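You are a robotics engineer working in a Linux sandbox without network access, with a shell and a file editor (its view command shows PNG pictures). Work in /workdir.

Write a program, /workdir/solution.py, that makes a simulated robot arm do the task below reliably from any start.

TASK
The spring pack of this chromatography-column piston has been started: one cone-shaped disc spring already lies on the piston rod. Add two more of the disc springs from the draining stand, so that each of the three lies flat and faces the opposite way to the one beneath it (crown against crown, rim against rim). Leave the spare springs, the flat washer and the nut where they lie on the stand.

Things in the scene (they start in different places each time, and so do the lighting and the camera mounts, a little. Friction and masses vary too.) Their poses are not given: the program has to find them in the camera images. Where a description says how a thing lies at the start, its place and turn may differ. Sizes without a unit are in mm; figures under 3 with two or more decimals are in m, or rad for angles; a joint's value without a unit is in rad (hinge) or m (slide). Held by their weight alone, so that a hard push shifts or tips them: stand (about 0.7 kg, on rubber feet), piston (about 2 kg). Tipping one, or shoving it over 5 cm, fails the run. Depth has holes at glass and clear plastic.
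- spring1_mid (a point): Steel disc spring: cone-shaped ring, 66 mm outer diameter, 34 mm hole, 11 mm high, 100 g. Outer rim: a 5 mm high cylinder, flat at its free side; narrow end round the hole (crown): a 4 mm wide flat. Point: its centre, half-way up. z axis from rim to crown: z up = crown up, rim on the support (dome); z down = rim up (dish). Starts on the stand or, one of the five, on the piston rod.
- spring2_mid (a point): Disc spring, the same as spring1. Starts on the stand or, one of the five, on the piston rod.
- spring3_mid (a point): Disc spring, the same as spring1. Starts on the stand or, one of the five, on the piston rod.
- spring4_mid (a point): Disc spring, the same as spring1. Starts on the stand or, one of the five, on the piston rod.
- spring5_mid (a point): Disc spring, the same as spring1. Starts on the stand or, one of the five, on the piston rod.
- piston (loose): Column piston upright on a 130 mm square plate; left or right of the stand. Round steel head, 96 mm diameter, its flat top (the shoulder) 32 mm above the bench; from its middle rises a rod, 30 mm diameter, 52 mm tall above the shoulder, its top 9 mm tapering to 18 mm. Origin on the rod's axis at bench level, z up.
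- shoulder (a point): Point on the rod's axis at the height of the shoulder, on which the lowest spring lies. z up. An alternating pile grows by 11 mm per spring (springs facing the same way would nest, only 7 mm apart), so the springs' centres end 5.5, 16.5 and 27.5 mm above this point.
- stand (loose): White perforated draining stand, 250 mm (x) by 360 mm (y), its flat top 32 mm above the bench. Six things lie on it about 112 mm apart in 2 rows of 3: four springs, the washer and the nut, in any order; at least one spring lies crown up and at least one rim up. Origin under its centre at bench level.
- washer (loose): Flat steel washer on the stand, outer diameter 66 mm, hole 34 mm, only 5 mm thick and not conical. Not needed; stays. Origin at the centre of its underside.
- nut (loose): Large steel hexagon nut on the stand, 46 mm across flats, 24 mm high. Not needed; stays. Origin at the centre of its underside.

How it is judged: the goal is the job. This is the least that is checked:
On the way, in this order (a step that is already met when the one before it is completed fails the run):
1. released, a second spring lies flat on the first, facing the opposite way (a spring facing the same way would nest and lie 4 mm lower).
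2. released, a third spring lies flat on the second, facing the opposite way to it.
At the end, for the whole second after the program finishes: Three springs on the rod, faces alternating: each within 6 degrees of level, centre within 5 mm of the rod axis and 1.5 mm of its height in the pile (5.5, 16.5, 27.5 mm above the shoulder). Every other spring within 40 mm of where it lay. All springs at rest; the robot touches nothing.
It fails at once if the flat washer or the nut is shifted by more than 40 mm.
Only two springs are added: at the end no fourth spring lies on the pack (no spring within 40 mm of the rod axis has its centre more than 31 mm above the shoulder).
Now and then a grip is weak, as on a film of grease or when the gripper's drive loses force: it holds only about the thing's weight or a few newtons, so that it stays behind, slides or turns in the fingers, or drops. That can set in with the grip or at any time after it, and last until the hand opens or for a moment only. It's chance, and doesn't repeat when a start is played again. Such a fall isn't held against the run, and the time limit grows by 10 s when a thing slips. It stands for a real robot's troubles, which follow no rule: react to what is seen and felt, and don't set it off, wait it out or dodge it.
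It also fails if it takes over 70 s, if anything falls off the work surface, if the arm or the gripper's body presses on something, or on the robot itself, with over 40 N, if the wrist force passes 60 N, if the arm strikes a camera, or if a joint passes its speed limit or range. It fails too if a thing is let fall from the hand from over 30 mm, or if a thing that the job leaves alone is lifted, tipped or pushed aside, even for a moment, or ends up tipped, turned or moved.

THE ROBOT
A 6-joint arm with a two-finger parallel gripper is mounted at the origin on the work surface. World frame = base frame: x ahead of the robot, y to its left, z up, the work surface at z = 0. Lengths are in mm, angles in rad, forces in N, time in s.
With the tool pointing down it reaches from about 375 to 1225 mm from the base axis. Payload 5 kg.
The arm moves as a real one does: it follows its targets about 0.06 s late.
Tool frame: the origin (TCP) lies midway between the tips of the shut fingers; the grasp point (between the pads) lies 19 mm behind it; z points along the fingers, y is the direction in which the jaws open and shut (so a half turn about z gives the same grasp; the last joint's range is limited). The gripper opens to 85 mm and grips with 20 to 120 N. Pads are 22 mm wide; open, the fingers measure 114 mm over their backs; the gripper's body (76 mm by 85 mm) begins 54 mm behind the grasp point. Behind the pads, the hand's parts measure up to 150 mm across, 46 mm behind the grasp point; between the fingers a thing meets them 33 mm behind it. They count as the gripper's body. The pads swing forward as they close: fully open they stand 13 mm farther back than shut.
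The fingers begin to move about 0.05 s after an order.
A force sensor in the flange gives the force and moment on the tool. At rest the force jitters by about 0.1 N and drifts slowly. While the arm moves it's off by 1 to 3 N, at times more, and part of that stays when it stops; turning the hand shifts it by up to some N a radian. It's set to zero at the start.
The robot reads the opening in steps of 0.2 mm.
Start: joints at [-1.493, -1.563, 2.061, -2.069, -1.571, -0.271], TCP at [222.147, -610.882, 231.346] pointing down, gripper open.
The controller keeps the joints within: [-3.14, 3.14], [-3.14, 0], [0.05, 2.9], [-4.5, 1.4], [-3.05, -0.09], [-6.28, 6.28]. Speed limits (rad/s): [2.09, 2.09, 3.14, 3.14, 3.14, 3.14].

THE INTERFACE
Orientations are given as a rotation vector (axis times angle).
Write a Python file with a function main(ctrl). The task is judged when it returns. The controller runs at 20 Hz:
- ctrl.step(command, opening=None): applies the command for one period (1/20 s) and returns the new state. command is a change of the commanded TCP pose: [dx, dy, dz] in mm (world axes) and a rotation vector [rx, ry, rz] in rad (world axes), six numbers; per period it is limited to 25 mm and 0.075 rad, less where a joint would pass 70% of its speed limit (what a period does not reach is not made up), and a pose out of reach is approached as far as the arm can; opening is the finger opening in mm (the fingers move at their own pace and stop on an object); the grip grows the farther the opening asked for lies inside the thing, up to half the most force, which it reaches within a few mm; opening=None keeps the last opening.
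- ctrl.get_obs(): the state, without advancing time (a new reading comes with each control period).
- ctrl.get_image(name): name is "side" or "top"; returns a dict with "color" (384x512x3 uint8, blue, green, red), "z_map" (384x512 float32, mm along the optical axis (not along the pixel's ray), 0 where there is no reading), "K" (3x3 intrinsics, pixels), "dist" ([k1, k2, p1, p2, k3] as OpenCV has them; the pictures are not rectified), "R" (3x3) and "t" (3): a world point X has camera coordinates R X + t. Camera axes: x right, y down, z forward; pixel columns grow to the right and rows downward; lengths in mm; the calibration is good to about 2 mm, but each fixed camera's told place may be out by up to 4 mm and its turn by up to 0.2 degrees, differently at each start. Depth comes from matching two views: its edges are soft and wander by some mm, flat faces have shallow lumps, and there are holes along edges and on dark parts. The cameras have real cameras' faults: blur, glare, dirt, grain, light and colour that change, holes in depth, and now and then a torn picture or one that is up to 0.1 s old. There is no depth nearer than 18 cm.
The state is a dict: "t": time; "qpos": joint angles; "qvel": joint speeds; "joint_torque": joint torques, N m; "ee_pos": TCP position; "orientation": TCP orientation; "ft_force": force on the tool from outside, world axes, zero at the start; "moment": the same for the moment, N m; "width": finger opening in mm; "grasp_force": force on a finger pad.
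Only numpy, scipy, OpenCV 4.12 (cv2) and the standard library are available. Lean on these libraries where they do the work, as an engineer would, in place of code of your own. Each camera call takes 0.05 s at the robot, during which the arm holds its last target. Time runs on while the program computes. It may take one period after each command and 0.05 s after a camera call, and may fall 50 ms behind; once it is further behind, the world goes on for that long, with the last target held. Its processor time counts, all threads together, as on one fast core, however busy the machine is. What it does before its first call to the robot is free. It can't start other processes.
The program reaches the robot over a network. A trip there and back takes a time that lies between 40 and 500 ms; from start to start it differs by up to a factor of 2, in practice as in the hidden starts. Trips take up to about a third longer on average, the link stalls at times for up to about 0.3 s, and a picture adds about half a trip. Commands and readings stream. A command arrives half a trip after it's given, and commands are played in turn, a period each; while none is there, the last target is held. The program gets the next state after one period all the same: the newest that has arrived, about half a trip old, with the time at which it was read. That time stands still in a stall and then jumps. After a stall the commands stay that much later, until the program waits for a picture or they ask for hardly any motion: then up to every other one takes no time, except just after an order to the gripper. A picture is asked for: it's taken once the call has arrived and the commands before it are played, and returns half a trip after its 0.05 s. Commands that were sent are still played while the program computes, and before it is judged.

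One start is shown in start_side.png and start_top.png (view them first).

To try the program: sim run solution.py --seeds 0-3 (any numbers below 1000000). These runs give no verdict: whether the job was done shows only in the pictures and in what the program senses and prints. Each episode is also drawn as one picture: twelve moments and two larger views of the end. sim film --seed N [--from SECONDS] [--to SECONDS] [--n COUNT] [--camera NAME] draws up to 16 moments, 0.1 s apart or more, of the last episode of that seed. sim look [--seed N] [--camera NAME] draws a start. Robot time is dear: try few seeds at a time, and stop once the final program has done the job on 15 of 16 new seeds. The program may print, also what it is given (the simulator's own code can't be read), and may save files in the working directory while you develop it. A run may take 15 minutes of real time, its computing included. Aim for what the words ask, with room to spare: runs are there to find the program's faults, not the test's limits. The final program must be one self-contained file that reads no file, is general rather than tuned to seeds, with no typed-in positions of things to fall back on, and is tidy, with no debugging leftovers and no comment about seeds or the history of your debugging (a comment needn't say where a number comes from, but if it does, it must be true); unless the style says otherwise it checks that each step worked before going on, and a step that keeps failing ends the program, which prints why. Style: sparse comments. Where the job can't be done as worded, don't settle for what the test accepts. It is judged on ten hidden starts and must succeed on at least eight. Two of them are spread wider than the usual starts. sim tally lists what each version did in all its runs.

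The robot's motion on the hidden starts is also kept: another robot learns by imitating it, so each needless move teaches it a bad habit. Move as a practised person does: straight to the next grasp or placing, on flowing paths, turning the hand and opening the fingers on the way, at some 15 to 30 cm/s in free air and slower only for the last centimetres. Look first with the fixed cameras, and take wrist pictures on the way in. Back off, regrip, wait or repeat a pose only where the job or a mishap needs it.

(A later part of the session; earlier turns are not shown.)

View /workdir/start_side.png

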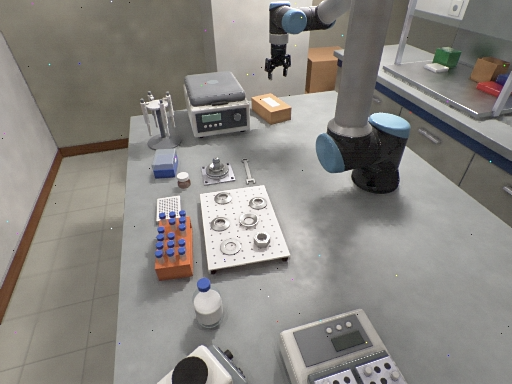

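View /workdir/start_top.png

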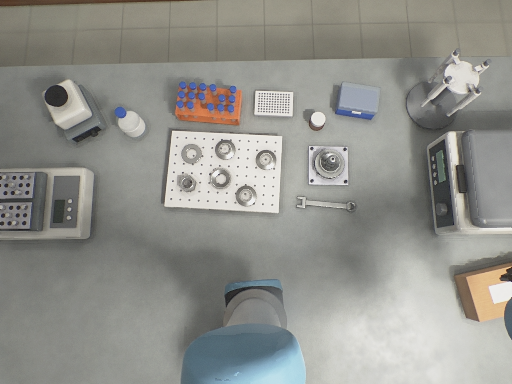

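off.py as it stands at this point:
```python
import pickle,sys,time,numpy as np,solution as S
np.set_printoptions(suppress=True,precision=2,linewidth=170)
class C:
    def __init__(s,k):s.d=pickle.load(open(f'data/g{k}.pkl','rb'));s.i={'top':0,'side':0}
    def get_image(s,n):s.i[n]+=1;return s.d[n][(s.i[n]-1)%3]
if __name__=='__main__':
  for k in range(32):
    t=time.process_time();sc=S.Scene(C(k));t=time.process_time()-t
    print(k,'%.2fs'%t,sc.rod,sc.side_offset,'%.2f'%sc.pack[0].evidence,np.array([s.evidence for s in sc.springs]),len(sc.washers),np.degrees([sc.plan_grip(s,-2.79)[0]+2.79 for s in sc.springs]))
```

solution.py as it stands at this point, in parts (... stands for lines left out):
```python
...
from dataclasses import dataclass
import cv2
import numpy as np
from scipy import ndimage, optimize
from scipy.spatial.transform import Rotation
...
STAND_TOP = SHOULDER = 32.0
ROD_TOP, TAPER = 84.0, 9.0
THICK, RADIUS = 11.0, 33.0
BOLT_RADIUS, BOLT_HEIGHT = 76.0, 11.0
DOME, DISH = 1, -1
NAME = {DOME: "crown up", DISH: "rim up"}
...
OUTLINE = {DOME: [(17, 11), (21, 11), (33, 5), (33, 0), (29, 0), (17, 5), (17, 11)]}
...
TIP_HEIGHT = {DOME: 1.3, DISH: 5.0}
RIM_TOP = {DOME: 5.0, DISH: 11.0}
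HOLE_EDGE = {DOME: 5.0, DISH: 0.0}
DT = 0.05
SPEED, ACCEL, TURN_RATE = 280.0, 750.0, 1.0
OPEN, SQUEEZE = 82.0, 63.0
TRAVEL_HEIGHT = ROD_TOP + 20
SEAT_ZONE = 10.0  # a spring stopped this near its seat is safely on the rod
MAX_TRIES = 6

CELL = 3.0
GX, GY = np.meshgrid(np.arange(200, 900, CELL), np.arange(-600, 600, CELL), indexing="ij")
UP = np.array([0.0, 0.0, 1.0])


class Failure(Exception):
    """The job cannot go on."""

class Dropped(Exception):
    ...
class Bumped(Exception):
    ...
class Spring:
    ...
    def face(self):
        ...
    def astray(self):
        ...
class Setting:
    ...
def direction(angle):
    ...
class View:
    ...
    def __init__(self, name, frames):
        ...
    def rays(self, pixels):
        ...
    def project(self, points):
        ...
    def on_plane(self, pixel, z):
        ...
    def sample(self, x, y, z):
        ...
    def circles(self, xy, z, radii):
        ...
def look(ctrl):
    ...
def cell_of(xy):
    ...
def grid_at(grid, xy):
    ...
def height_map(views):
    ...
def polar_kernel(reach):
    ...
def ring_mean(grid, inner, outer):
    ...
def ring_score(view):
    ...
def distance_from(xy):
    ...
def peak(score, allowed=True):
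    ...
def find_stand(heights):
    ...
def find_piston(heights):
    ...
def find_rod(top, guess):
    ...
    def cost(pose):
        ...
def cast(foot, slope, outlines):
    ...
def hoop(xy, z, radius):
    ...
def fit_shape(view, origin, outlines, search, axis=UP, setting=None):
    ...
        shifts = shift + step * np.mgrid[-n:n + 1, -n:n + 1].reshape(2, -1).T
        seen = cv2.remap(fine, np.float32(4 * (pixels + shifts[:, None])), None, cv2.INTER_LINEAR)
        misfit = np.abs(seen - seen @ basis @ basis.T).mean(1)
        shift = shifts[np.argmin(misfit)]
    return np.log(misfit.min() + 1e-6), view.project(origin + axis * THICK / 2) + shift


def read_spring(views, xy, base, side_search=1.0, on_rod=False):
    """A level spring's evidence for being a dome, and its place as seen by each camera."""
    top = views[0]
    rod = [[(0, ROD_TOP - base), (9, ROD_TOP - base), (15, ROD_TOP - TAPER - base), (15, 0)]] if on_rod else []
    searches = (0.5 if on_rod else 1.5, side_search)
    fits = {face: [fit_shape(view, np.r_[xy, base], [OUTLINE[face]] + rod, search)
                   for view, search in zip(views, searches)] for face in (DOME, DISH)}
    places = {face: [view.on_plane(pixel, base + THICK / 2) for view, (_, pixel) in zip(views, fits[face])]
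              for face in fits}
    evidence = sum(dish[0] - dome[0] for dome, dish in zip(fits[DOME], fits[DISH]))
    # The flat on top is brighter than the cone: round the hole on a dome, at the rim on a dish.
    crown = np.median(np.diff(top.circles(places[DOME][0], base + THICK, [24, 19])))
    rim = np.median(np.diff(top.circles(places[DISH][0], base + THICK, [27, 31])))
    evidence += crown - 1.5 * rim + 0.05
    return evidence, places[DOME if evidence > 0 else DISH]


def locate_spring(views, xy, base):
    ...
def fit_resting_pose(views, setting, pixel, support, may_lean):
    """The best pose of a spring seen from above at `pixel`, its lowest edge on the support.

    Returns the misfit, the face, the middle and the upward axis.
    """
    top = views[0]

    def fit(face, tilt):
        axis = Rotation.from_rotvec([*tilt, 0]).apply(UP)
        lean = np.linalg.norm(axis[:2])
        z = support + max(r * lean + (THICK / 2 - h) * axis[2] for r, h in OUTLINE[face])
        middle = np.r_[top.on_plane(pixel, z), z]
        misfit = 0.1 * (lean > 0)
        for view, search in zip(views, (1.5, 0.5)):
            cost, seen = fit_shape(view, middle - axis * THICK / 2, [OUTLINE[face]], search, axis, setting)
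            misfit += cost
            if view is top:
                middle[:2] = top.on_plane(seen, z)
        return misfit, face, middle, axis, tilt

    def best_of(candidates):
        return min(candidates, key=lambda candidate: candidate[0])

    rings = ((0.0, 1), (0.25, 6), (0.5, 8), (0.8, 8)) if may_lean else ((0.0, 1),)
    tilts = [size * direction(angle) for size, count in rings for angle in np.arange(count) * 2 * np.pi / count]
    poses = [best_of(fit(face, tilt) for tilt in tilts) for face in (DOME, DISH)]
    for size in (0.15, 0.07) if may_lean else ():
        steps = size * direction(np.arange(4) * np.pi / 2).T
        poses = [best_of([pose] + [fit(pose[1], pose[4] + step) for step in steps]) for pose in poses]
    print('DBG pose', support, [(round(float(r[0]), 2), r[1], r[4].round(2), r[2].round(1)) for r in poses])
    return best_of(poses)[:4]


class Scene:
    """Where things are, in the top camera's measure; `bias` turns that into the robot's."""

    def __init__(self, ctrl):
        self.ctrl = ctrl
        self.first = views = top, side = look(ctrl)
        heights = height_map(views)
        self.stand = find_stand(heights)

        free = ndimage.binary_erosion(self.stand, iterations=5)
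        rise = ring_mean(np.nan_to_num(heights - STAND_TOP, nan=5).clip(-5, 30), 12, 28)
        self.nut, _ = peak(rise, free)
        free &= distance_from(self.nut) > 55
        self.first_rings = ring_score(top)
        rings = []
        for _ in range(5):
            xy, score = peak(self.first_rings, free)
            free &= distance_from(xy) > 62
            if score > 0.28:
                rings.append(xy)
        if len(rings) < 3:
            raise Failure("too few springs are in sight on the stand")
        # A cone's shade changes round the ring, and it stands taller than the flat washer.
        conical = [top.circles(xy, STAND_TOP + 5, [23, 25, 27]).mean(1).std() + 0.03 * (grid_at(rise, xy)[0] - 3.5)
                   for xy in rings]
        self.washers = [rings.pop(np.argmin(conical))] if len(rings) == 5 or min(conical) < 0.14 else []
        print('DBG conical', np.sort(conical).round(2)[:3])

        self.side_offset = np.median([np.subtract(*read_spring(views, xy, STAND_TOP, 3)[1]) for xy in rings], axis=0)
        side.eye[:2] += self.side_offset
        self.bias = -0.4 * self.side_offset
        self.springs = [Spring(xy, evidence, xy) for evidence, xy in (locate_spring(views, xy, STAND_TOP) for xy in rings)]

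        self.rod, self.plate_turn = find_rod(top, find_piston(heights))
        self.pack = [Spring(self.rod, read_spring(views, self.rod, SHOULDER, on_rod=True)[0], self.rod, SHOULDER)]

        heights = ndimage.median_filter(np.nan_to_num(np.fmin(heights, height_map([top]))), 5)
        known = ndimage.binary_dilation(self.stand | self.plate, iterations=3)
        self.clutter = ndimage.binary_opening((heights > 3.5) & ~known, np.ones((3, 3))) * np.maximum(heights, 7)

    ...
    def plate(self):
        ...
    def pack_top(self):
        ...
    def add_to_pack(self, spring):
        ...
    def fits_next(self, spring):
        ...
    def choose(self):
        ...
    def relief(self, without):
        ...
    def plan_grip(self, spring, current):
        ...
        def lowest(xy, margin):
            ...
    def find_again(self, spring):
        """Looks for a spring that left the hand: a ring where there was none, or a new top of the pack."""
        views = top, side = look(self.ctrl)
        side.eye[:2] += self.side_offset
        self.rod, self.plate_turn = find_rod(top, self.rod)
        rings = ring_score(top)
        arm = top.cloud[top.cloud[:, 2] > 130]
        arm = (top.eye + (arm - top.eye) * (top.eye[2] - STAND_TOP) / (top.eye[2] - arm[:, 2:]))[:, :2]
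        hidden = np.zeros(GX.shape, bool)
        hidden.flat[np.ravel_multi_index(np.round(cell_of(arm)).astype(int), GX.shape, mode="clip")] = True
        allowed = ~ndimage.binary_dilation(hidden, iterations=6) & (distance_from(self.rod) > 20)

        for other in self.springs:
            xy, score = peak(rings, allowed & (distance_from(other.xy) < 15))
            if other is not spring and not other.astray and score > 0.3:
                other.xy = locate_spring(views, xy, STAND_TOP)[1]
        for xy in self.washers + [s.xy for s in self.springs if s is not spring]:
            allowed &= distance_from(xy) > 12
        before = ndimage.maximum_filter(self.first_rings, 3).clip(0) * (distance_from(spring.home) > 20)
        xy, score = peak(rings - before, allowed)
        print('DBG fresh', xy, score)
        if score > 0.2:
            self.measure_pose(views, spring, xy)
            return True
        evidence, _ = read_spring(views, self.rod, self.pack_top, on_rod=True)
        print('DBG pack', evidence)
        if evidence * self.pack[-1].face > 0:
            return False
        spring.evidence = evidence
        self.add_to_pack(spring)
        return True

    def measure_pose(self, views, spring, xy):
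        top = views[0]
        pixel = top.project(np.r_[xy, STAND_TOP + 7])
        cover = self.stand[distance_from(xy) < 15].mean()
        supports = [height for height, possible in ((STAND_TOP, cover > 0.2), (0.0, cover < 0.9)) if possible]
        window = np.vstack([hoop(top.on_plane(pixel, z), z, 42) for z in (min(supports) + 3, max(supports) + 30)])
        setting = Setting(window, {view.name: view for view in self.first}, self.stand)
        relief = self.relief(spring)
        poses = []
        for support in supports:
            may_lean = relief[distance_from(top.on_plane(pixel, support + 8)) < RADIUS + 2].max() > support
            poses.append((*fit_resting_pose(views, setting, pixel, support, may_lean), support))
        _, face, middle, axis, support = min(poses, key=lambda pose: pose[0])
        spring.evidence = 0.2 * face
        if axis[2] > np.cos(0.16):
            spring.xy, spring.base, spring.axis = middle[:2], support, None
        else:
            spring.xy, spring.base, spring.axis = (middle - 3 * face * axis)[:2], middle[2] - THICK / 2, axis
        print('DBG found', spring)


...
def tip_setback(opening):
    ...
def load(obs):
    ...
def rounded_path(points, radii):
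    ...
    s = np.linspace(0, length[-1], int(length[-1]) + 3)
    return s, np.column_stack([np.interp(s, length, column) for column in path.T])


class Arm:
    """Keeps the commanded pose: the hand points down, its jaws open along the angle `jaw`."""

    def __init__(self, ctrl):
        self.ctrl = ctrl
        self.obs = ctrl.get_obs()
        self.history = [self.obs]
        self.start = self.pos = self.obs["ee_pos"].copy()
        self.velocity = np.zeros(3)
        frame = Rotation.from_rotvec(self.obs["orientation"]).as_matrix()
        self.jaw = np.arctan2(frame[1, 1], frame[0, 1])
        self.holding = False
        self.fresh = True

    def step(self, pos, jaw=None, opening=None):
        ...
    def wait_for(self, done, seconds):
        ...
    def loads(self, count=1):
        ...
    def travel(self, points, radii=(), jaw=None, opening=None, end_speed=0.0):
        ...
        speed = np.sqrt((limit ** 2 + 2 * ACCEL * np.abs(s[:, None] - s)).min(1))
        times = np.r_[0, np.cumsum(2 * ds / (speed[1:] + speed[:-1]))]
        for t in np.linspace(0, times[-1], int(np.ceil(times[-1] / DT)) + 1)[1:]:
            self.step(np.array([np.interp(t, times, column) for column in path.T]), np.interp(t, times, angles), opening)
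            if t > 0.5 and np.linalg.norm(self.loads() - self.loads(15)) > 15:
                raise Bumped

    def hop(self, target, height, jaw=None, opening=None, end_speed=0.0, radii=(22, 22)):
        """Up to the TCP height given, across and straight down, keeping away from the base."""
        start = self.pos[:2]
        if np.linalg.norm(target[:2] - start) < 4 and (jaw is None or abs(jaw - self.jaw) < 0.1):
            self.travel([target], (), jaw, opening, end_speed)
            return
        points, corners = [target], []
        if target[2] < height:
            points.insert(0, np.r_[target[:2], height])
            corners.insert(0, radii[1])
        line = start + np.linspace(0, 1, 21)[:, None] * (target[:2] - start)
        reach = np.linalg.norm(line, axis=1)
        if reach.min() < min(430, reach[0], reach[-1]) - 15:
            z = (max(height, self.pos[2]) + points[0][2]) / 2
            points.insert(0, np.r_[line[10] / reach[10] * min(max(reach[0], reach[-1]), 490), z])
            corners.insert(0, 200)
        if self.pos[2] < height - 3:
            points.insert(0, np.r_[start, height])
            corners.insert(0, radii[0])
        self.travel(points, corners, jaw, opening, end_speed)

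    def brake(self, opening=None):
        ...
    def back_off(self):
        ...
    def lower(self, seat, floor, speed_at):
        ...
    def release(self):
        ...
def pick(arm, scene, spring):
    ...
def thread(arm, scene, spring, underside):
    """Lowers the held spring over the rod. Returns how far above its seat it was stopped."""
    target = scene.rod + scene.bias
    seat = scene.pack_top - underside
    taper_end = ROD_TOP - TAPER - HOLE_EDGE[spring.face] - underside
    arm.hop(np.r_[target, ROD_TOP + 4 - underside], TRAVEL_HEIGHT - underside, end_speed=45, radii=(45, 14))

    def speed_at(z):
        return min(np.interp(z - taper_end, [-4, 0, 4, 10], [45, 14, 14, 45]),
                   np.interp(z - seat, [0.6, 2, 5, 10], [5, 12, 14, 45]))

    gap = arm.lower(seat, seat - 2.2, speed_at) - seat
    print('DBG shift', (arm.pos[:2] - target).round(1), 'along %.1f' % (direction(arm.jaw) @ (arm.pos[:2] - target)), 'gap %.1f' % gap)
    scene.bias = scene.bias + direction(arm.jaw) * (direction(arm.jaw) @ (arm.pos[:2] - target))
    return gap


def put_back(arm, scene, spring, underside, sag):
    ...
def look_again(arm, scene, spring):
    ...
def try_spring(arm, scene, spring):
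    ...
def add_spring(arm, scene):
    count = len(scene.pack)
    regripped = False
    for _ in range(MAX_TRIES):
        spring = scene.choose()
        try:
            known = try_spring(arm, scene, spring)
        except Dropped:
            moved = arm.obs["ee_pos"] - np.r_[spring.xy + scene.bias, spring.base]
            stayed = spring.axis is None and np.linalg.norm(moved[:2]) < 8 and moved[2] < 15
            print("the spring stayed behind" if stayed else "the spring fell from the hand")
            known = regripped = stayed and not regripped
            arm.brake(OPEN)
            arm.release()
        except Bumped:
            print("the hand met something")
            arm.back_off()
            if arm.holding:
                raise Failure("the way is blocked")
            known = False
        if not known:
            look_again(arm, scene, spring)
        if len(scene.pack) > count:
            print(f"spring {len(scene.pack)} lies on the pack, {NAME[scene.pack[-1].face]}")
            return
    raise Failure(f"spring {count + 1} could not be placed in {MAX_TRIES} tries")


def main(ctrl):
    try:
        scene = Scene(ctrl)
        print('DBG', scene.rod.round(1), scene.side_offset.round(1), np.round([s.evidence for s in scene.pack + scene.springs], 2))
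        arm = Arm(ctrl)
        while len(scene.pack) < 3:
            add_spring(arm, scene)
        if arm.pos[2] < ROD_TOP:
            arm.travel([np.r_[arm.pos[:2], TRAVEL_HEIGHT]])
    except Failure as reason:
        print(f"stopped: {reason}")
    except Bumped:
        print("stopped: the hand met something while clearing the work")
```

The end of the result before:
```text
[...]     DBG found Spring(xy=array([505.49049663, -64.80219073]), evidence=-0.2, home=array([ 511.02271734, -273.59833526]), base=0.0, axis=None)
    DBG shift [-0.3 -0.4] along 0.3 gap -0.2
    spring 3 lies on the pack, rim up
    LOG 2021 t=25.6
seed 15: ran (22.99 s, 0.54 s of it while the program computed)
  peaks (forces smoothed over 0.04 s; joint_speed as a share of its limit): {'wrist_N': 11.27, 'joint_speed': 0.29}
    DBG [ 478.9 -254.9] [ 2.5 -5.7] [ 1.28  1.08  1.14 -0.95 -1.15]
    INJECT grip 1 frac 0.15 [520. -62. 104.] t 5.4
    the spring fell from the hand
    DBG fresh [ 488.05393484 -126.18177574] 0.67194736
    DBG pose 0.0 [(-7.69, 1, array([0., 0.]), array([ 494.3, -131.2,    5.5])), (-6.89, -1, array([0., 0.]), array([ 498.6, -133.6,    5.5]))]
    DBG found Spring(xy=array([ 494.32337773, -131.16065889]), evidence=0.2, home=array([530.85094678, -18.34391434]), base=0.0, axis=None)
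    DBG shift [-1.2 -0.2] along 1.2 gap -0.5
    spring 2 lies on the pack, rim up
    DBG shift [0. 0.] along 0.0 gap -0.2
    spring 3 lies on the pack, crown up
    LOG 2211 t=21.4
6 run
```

```bash
cd /workdir; python3 - <<'E'
s=open('solution.py').read()
def rep(a,b):
    global s
    assert s.count(a)==1,a
    s=s.replace(a,b)
def between(a,b,new):
    global s
    i=s.index(a);j=s.index(b,i) if b else len(s)
    s=s[:i]+new+s[j:]
between("    # The flat on top is brighter","    return evidence, places[","    evidence += flat_cue(top, places[DOME][0], places[DISH][0], base)\n")
rep('def read_spring(','''def flat_cue(top, dome_xy, dish_xy, base):
    """Evidence for a dome: the flat on top is brighter than the cone, round a dome's hole or at a dish's rim."""
    crown = np.median(np.diff(top.circles(dome_xy, base + THICK, [24, 19])))
    rim = np.median(np.diff(top.circles(dish_xy, base + THICK, [27, 31])))
    return crown - 1.5 * rim + 0.05


def read_spring(''')
rep('''    return best_of(poses)[:4]
''','''    dome, dish = poses
    cue = flat_cue(top, dome[2][:2], dish[2][:2], support)
    return (dome if dish[0] - dome[0] + cue > 0 else dish)[:4]
''')
between("        if score > 0.2:\n","    def measure_pose",'''        evidence, _ = read_spring(views, self.rod, self.pack_top, on_rod=True)
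        print('DBG pack', evidence)
        if evidence * self.pack[-1].face < 0 and score < 0.27:
            spring.evidence = evidence
            self.add_to_pack(spring)
        elif score > 0.18:
            self.measure_pose(views, spring, xy)
        else:
            return False
        return True

''')
open('solution.py','w').write(s)
E
cat > hook2.py <<'E'

_init=Scene.__init__
def _patched(self,ctrl):
    _init(self,ctrl)
    if MODE=='pack': self.pack[0].evidence=-0.1*self.pack[0].face
    if MODE=='miss': self.rod=self.rod+(0,11)
    if MODE=='miss2': self.rod=self.rod+(10,0)
Scene.__init__=_patched
E
f(){ sim run $1 --seeds $2 | grep -v -e conical -e drawn -e printed -e "DBG pose"; }
(cat solution.py hook.py; echo "SALT=0;FR=(-0.06,-0.005)"; cat wrap.py) > devf.py; f devf.py 16-17
(cat solution.py hook.py; echo "SALT=0;FR=(1.05,1.45)"; cat wrap.py) > devf.py; f devf.py 18-20
for m in pack miss miss2; do (cat solution.py hook2.py; echo "MODE='$m'"; cat wrap.py) > devf.py; echo == $m; f devf.py 21-22; done
```

```text
seed 16: ran (24.96 s, 0.57 s of it while the program computed)
  peaks (forces smoothed over 0.04 s; joint_speed as a share of its limit): {'wrist_N': 10.63, 'joint_speed': 0.28}
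    DBG [516.  76.] [-5.6  5.6] [-0.81  1.2   1.05  0.7  -1.38]
    DBG shift [0. 0.] along 0.0 gap -0.5
    spring 2 lies on the pack, crown up
    INJECT grip 2 frac -0.04 [ 535. -398.   40.] t 11.9
    the spring fell from the hand
    DBG fresh [ 532.85354815 -396.35454195] 0.50315666
    DBG pack 0.5084434
    DBG found Spring(xy=array([ 531.31939834, -398.47999778]), evidence=-0.2, home=array([ 532.98828042, -396.17953953]), base=32.0, axis=None)
    DBG shift [0. 0.] along 0.0 gap -1.0
    spring 3 lies on the pack, rim up
    LOG 48973 t=23.2
seed 17: ran (19.19 s, 0.38 s of it while the program computed)
  peaks (forces smoothed over 0.04 s; joint_speed as a share of its limit): {'wrist_N': 9.75, 'joint_speed': 0.29}
    DBG [ 497.5 -168.6] [-1.5  2.8] [ 0.3   0.6  -0.42  0.31 -0.61]
    DBG shift [0. 0.] along 0.0 gap -0.7
    spring 2 lies on the pack, rim up
    INJECT grip 2 frac -0.01 [454.  35.  32.] t 11.5
    the spring stayed behind
    DBG shift [0. 0.] along 0.0 gap -0.5
    spring 3 lies on the pack, crown up
    LOG 4720 t=17.5
2 run
seed 18: ran (20.81 s, 0.53 s of it while the program computed)
  peaks (forces smoothed over 0.04 s; joint_speed as a share of its limit): {'wrist_N': 21.24, 'joint_speed': 0.31}
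    DBG [465.6 219.4] [-0.5 -3.1] [-0.44  0.47  0.98  0.82 -1.2 ]
    INJECT grip 1 frac 1.43 [466. 221.  50.] t 8.0
    the spring fell from the hand
    DBG fresh [ 346.81717326 -386.23686889] 0.124448955
    DBG pack 0.29037422
    spring 2 lies on the pack, crown up
    DBG shift [0. 0.] along 0.0 gap -0.5
    spring 3 lies on the pack, rim up
    LOG 95446 t=19.2
seed 19: ran (18.81 s, 0.57 s of it while the program computed)
  peaks (forces smoothed over 0.04 s; joint_speed as a share of its limit): {'wrist_N': 8.89, 'joint_speed': 0.28}
    DBG [615.5 269. ] [-1.6  5. ] [-1.3   1.21  1.06  0.82 -0.65]
    INJECT grip 1 frac 1.10 [616. 267.  84.] t 6.7
    the spring fell from the hand
    DBG fresh [ 389.30566768 -306.61811379] 0.12375799
    DBG pack 0.86022526
    spring 2 lies on the pack, crown up
    DBG shift [0. 0.] along 0.0 gap -0.5
    spring 3 lies on the pack, rim up
    LOG 83901 t=17.2
seed 20: ran (19.36 s, 0.55 s of it while the program computed)
  peaks (forces smoothed over 0.04 s; joint_speed as a share of its limit): {'wrist_N': 28.37, 'joint_speed': 0.3}
    DBG [493.5 235.6] [-1.4  0.5] [-0.26  0.84 -0.79  0.33  0.51]
    DBG shift [-1.4 -0.7] along 1.6 gap -0.5
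    spring 2 lies on the pack, crown up
    INJECT grip 2 frac 1.34 [493. 235.  60.] t 13.9
    DBG shift [0. 0.] along 0.0 gap 4.0
    the spring came to rest early
    DBG fresh [821.          64.88326352] 0.13040204
    DBG pack -0.55452317
    spring 3 lies on the pack, rim up
    LOG 76430 t=17.8
3 run
== pack
seed 21: ran (28.38 s, 0.37 s of it while the program computed)
  peaks (forces smoothed over 0.04 s; joint_speed as a share of its limit): {'wrist_N': 9.6, 'joint_speed': 0.28}
    DBG [ 607.6 -267.4] [ 3.1 -2.1] [-0.1   1.39  1.16 -2.17 -1.82]
    DBG shift [0. 0.] along 0.0 gap -inf
    the spring would nest: a face was misread
    DBG shift [0. 0.] along 0.0 gap -0.7
    spring 2 lies on the pack, rim up
    DBG shift [0. 0.] along 0.0 gap -0.6
    spring 3 lies on the pack, crown up
    LOG 79660 t=26.8
seed 22: ran (25.81 s, 0.34 s of it while the program computed)
  peaks (forces smoothed over 0.04 s; joint_speed as a share of its limit): {'wrist_N': 14.89, 'joint_speed': 0.29}
    DBG [585.6 234.3] [-4.  -3.6] [-0.1   0.39 -0.8   0.48 -0.96]
    DBG shift [0. 0.] along 0.0 gap -inf
    the spring would nest: a face was misread
    DBG shift [0. 0.] along 0.0 gap -0.7
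    spring 2 lies on the pack, rim up
    DBG shift [0. 0.] along 0.0 gap -0.4
    spring 3 lies on the pack, crown up
    LOG 73119 t=24.2
2 run
== miss
seed 21: ran (35.18 s, 0.58 s of it while the program computed)
  peaks (forces smoothed over 0.04 s; joint_speed as a share of its limit): {'wrist_N': 8.45, 'joint_speed': 0.3}
    DBG [ 607.6 -256.4] [ 3.1 -2.1] [ 0.2   1.39  1.16 -2.17 -1.82]
    DBG shift [-0.7 -0.6] along 0.8 gap 36.1
    the spring does not go over the rod; laying it back to grip it anew
    DBG fresh [650.2929595 161.5275402] 0.5980612
    DBG pack 0.5194567
    DBG found Spring(xy=array([651.91513249, 161.1539848 ]), evidence=-0.2, home=array([652.73199493, 161.59105097]), base=32.0, axis=None)
    DBG shift [0.7 1. ] along -1.0 gap -0.7
    spring 2 lies on the pack, rim up
    DBG shift [0. 0.] along 0.0 gap -0.6
    spring 3 lies on the pack, crown up
    LOG 79660 t=33.6
seed 22: ran (29.9 s, 0.55 s of it while the program computed)
  peaks (forces smoothed over 0.04 s; joint_speed as a share of its limit): {'wrist_N': 9.6, 'joint_speed': 0.27}
    DBG [585.6 245.3] [-4.  -3.6] [ 1.21  0.39 -0.8   0.48 -0.96]
    DBG shift [-1.9  0.1] along 1.8 gap 34.2
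    the spring does not go over the rod; laying it back to grip it anew
    DBG fresh [658.47250429  39.68030613] 0.4956606
    DBG pack 0.9467042
    DBG found Spring(xy=array([655.98602276,  39.9408596 ]), evidence=-0.2, home=array([658.50143577,  41.42487415]), base=32.0, axis=None)
    DBG shift [ 1.6 -0.1] along -1.5 gap -0.7
    spring 2 lies on the pack, rim up
    DBG shift [0. 0.] along 0.0 gap -0.4
    spring 3 lies on the pack, crown up
    LOG 73119 t=28.3
2 run
== miss2
seed 21: ran (19.83 s, 0.37 s of it while the program computed)
  peaks (forces smoothed over 0.04 s; joint_speed as a share of its limit): {'wrist_N': 22.74, 'joint_speed': 0.28}
    DBG [ 617.6 -267.4] [ 3.1 -2.1] [ 0.2   1.39  1.16 -2.17 -1.82]
    DBG shift [-5.9  0.4] along 5.4 gap -0.5
    spring 2 lies on the pack, rim up
    DBG shift [-1.3  2.5] along 0.4 gap -0.5
    spring 3 lies on the pack, crown up
    LOG 79660 t=18.2
seed 22: ran (29.85 s, 0.59 s of it while the program computed)
  peaks (forces smoothed over 0.04 s; joint_speed as a share of its limit): {'wrist_N': 46.31, 'joint_speed': 0.27}
    DBG [595.6 234.3] [-4.  -3.6] [ 1.21  0.39 -0.8   0.48 -0.96]
    DBG shift [-1.6 -1.2] along 1.9 gap 36.5
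    the spring does not go over the rod; laying it back to grip it anew
    DBG fresh [656.03214926  41.70145518] 0.49799642
    DBG pack 1.1236007
    DBG found Spring(xy=array([655.27029483,  41.30401994]), evidence=-0.2, home=array([658.50143577,  41.42487415]), base=32.0, axis=None)
    DBG shift [1.5 0.3] along -1.6 gap -0.7
    spring 2 lies on the pack, rim up
    DBG shift [0. 0.] along 0.0 gap -0.4
    spring 3 lies on the pack, crown up
    LOG 73119 t=28.3
2 run
```

```bash
cd /workdir; python3 - <<'E'
s=open('solution.py').read()
def rep(a,b):
    global s
    assert s.count(a)==1,a
    s=s.replace(a,b)
rep("moved[2] < 15","moved[2] < 25")
rep("[-4, 0, 4, 10], [45, 14, 14, 45]","[-4, 0, 4, 9], [45, 14, 14, 25]")
rep("TRAVEL_HEIGHT - underside, end_speed=45, radii=(45, 14))","TRAVEL_HEIGHT - underside, end_speed=30, radii=(45, 14))")
rep("ROD_TOP + 4 - underside]","ROD_TOP + 3 - HOLE_EDGE[spring.face] / 2 - underside]")
open('solution.py','w').write(s)
E
cat > t9.py <<'E'
from off import *
class F:
    def __init__(s):s.p=np.array([222.147,-610.882,231.346]);s.t=0;s.P=[]
    def get_obs(s):return dict(t=s.t,ee_pos=s.p.copy(),orientation=np.array([2.573,-1.802,0]),moment=np.zeros(3),ft_force=np.zeros(3),width=64,grasp_force=20)
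    def step(s,c,o=None):s.p=s.p+c[:3];s.t+=.05;s.P.append(s.p);return s.get_obs()
for k in range(32):
    sc=S.Scene(C(k));H=np.nan_to_num(S.height_map(sc.first));H=S.ndimage.median_filter(H,3);H[S.distance_from((222,-610))<110]=0;H[S.distance_from((0,0))<280]=0
    big=(H>62)&(S.distance_from(sc.rod)>60);out=[]
    for sp in sc.springs:
        f=F();S.pick(S.Arm(f),sc,sp);P=np.array(f.P)
        m=1e9
        for p in P[::2]:
            d=S.distance_from(p[:2])[big];dz=p[2]+11-H[big]
            m=min(m,np.where(dz>0,np.hypot((d-58).clip(0),dz),d-76).min())
        out.append((round(m),round(np.linalg.norm(P[:,:2],axis=1).min())))
    print(k,out,round(H[(S.GY<-500)&(S.GX>400)].max()))
E
OMP_NUM_THREADS=1 python3 t9.py | grep -v DBG
```

```text
0 [(91, 468), (102, 431), (97, 463), (89, 490)] 217
1 [(87, 435), (45, 573), (69, 520), (89, 479)] 218
2 [(104, 434), (92, 428), (93, 453), (89, 416)] 218
3 [(63, 542), (84, 492), (37, 583), (61, 518)] 218
4 [(91, 486), (98, 464), (103, 430), (105, 429)] 217
5 [(59, 525), (41, 562), (-1, 629), (67, 529)] 216
6 [(36, 538), (51, 559), (30, 600), (92, 477)] 217
7 [(86, 454), (100, 441), (87, 490), (85, 490)] 216
8 [(91, 485), (92, 470), (73, 533), (103, 435)] 217
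9 [(98, 454), (92, 462), (102, 442), (94, 480)] 217
10 [(75, 516), (55, 550), (38, 590), (80, 527)] 218
11 [(101, 446), (89, 493), (91, 459), (103, 432)] 217
12 [(28, 578), (83, 440), (64, 510), (82, 493)] 218
13 [(56, 551), (82, 501), (69, 545), (37, 581)] 216
14 [(-3, 626), (43, 548), (72, 485), (41, 567)] 217
15 [(90, 415), (103, 433), (90, 478), (90, 419)] 217
16 [(25, 584), (61, 517), (24, 604), (-5, 630)] 216
17 [(86, 489), (44, 570), (65, 531), (73, 487)] 218
18 [(103, 416), (101, 437), (94, 471), (92, 473)] 218
19 [(93, 487), (76, 532), (30, 603), (58, 562)] 217
20 [(96, 453), (86, 508), (54, 563), (84, 478)] 216
21 [(91, 466), (36, 580), (72, 507), (75, 525)] 218
22 [(55, 530), (95, 478), (92, 491), (104, 441)] 217
23 [(98, 447), (92, 469), (104, 419), (72, 535)] 217
24 [(42, 574), (57, 565), (86, 491), (64, 538)] 218
25 [(93, 481), (98, 460), (99, 449), (91, 470)] 218
26 [(86, 477), (96, 463), (64, 557), (84, 494)] 217
27 [(55, 562), (98, 461), (28, 603), (71, 516)] 216
28 [(92, 464), (82, 454), (98, 461), (102, 440)] 217
29 [(95, 467), (81, 459), (92, 474), (95, 476)] 217
30 [(92, 422), (87, 424), (104, 435), (92, 422)] 217
31 [(73, 518), (77, 485), (94, 441), (48, 571)] 218
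```

```bash
cd /workdir; python3 - <<'E'
s=open('solution.py').read()
def rep(a,b):
    global s
    assert s.count(a)==1,a
    s=s.replace(a,b)
def between(a,b,new):
    global s
    i=s.index(a);j=s.index(b,i) if b else len(s)
    s=s[:i]+new+s[j:]
between("        line = start + np.linspace","        if self.pos[2] < height - 3:",'''        via = self.detour(start, target[:2])
        if via is not None:
            points.insert(0, np.r_[via, (max(height, self.pos[2]) + points[0][2]) / 2])
            corners.insert(0, 200)
''')
rep('''"""Up to the TCP height given, across and straight down, keeping away from the base."""''','''"""Up to the TCP height given, across and straight down."""''')
rep('''    def hop(self''','''    def detour(self, start, end):
        """A point to swing by, if the straight way comes too near the base or something tall."""
        middle = (start + end) / np.linalg.norm(start + end)

        def shortfall(via):
            path = rounded_path([start, end] if via is None else [start, via, end], [200])[1]
            room = np.c_[np.linalg.norm(path, axis=1) - 430, grid_at(self.room, path) - 140]
            return (np.minimum(room[[0, -1]].min(0), 0) - 12 - room.min(0)).clip(0).sum()

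        return min([None] + [middle * reach for reach in (490, 460, 430)], key=shortfall)

''' + "    def hop(self")
rep('''    def __init__(self, ctrl):
        self.ctrl = ctrl
        self.obs''','''    def __init__(self, ctrl, clutter):
        self.ctrl = ctrl
        self.obs''')
rep('''        self.velocity = np.zeros(3)
''','''        self.velocity = np.zeros(3)
        tall = (clutter > ROD_TOP - 10) & (distance_from(self.start) > 120)
        self.room = ndimage.distance_transform_edt(~tall) * CELL if tall.any() else np.full(GX.shape, 1e3)
''')
rep("arm = Arm(ctrl)","arm = Arm(ctrl, scene.clutter)")
rep("GX, GY = np.meshgrid(np.arange(200, 900, CELL), np.arange(-600, 600, CELL)","GX, GY = np.meshgrid(np.arange(200, 900, CELL), np.arange(-660, 660, CELL)")
open('solution.py','w').write(s)
E
sed -i 's/S.Arm(f)/S.Arm(f,sc.clutter)/' t9.py; OMP_NUM_THREADS=1 python3 t9.py | grep -v DBG;OMP_NUM_THREADS=1 python3 off.py | grep -v DBG | cut -c1-80
```

```text
0 [(104, 422), (102, 431), (105, 437), (106, 445)] 217
1 [(99, 423), (101, 498), (100, 477), (107, 441)] 219
2 [(104, 434), (98, 415), (98, 433), (101, 406)] 218
3 [(107, 446), (100, 485), (103, 502), (90, 499)] 219
4 [(106, 443), (103, 430), (105, 437), (105, 429)] 217
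5 [(105, 483), (88, 521), (82, 521), (99, 481)] 218
6 [(36, 500), (102, 492), (101, 501), (105, 440)] 217
7 [(104, 416), (103, 444), (103, 432), (104, 444)] 218
8 [(100, 456), (91, 442), (98, 479), (102, 435)] 217
9 [(100, 450), (105, 419), (102, 441), (105, 442)] 219
10 [(108, 476), (108, 494), (108, 501), (110, 455)] 219
11 [(104, 433), (106, 446), (104, 416), (103, 432)] 217
12 [(63, 530), (84, 440), (92, 501), (101, 465)] 219
13 [(106, 465), (103, 448), (102, 458), (97, 501)] 217
14 [(57, 525), (82, 519), (94, 480), (104, 501)] 218
15 [(90, 415), (103, 433), (108, 440), (102, 410)] 218
16 [(61, 532), (89, 498), (103, 509), (56, 525)] 219
17 [(100, 464), (102, 500), (102, 482), (91, 478)] 218
18 [(99, 423), (102, 431), (102, 439), (104, 439)] 219
19 [(103, 465), (99, 478), (104, 503), (102, 488)] 219
20 [(110, 442), (106, 472), (108, 496), (99, 472)] 218
21 [(102, 436), (106, 474), (106, 452), (77, 453)] 217
22 [(55, 476), (109, 441), (107, 443), (107, 431)] 219
23 [(103, 431), (92, 438), (104, 419), (104, 457)] 217
24 [(88, 463), (109, 473), (104, 445), (106, 460)] 219
25 [(104, 442), (104, 436), (108, 428), (104, 423)] 218
26 [(86, 440), (105, 436), (80, 462), (107, 446)] 219
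27 [(103, 490), (102, 451), (103, 506), (105, 476)] 217
28 [(105, 420), (82, 434), (105, 437), (102, 440)] 219
29 [(107, 422), (81, 436), (92, 425), (95, 440)] 218
30 [(92, 422), (87, 414), (106, 428), (95, 410)] 218
31 [(104, 476), (94, 478), (104, 433), (103, 499)] 219
0 0.37s [ 552.37 -172.4 ] [ 1.52 -1.69] -0.35 [ 0.59  0.54  0.23 -0.33] 1 [0. 3.
1 0.32s [503.62 244.39] [-0.2  -5.69] 0.75 [ 0.79 -0.95  0.83 -1.53] 1 [0. 0. 0.
2 0.34s [ 471.74 -173.66] [-2.61 -0.62] -0.81 [-1.12  0.77  0.78  0.52] 1 [0. 0.
3 0.32s [510.48 211.63] [-3.49 -0.45] -0.41 [ 0.75  0.9   0.57 -0.93] 1 [0. 0. 0
4 0.34s [ 556.37 -133.37] [-2.84 -4.53] -0.35 [ 0.59  0.43  0.38 -1.28] 1 [ 6.  
5 0.32s [472.23 158.14] [-2.75  0.75] 0.71 [-0.94 -0.68  0.73  0.61] 1 [0. 0. 0.
6 0.32s [638.   281.05] [-6.63 -3.07] 0.51 [ 1.05  0.45 -0.99 -1.42] 1 [0. 0. 0.
7 0.35s [ 575.93 -207.  ] [-0.27 -1.18] 0.50 [ 0.91 -0.86  0.87 -0.89] 1 [ 0.  0
8 0.33s [ 592.06 -219.96] [-5.2   4.55] 0.57 [-0.94  0.61  0.77 -0.58] 1 [0. 0. 
9 0.35s [ 610.31 -222.29] [ 0.95 -0.  ] -0.51 [ 0.88  0.94  1.12 -0.64] 1 [ 0. 1
10 0.33s [583.02 179.03] [-1.01 -2.69] -0.37 [ 0.72 -0.99  0.82  0.77] 1 [0. 0. 
11 0.34s [ 522.4  -186.66] [-0.33 -7.03] 0.70 [ 0.51  0.84 -0.44 -1.19] 1 [0. 0.
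12 0.32s [410.18 118.19] [-4.87 -2.23] 0.67 [ 0.98  0.79 -0.75 -0.79] 1 [0. 0. 0
13 0.32s [660.01 216.99] [-3.    2.49] -0.93 [ 0.8   0.49  0.72 -1.43] 1 [15.  0
14 0.32s [504.67  74.89] [-1.66  1.73] -0.66 [ 0.52  1.    0.71 -0.92] 1 [0. 0. 
15 0.35s [ 478.98 -254.98] [ 2.39 -5.41] 1.36 [ 1.06  0.94 -0.92 -1.19] 1 [0. 0.
16 0.35s [515.96  75.96] [-5.78  5.1 ] -0.82 [ 1.2   1.07  0.76 -1.29] 1 [3. 0. 
17 0.36s [465.53 219.3 ] [-0.39 -2.68] -0.52 [ 0.45  1.    0.8  -1.14] 1 [6. 0. 
18 0.38s [ 497.38 -168.86] [-1.74  2.14] 0.33 [ 0.59 -0.43  0.32 -0.62] 1 [15.  
19 0.36s [615.58 269.03] [-1.43  5.7 ] -1.29 [ 1.23  1.09  0.93 -0.63] 1 [6. 6. 
20 0.36s [493.41 235.72] [-1.14  0.84] -0.28 [ 0.89 -0.77  0.39  0.48] 1 [0. 0. 
21 0.35s [585.35 234.33] [-4.3  -3.54] 1.18 [ 0.42 -0.78  0.38 -0.8 ] 1 [ 0. 15.
22 0.37s [ 607.93 -267.52] [ 3.24 -2.28] 0.21 [ 1.42  1.14 -2.23 -1.8 ] 1 [0. 0.
23 0.36s [ 588.37 -208.73] [-2.19 -0.87] 1.08 [ 0.87 -0.72  1.07 -1.26] 1 [0. 0.
24 0.35s [452.15 213.56] [-3.7   4.29] 0.81 [ 0.64  0.53 -0.82 -0.58] 1 [0. 0. 0
25 0.37s [ 562.46 -181.56] [-0.12 -0.04] 0.78 [ 0.69  0.88 -0.87 -1.02] 1 [9. 0.
26 0.35s [ 623.66 -240.99] [-5.07 -1.59] -0.22 [ 0.78  0.99  0.43 -0.48] 1 [0. 9
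27 0.34s [547.74 180.71] [ 2.62 -2.57] 0.66 [ 0.3   0.62 -0.58 -0.99] 1 [0. 0. 0
28 0.36s [ 515.91 -197.81] [-1.22 -1.48] 0.51 [ 0.93  1.02 -1.03 -1.27] 1 [0. 0.
29 0.36s [ 527.02 -132.26] [ 0.56 -1.47] 0.23 [ 1.12  1.22 -1.86 -1.04] 1 [0. 0.
30 0.34s [ 515.85 -135.83] [-9.1  -1.04] -0.69 [ 1.3   1.    1.25 -1.12] 1 [0. 0
31 0.34s [644.99 190.01] [4.36 1.2 ] 0.43 [ 0.79  0.71 -0.81 -0.67] 1 [0. 0. 0.
```

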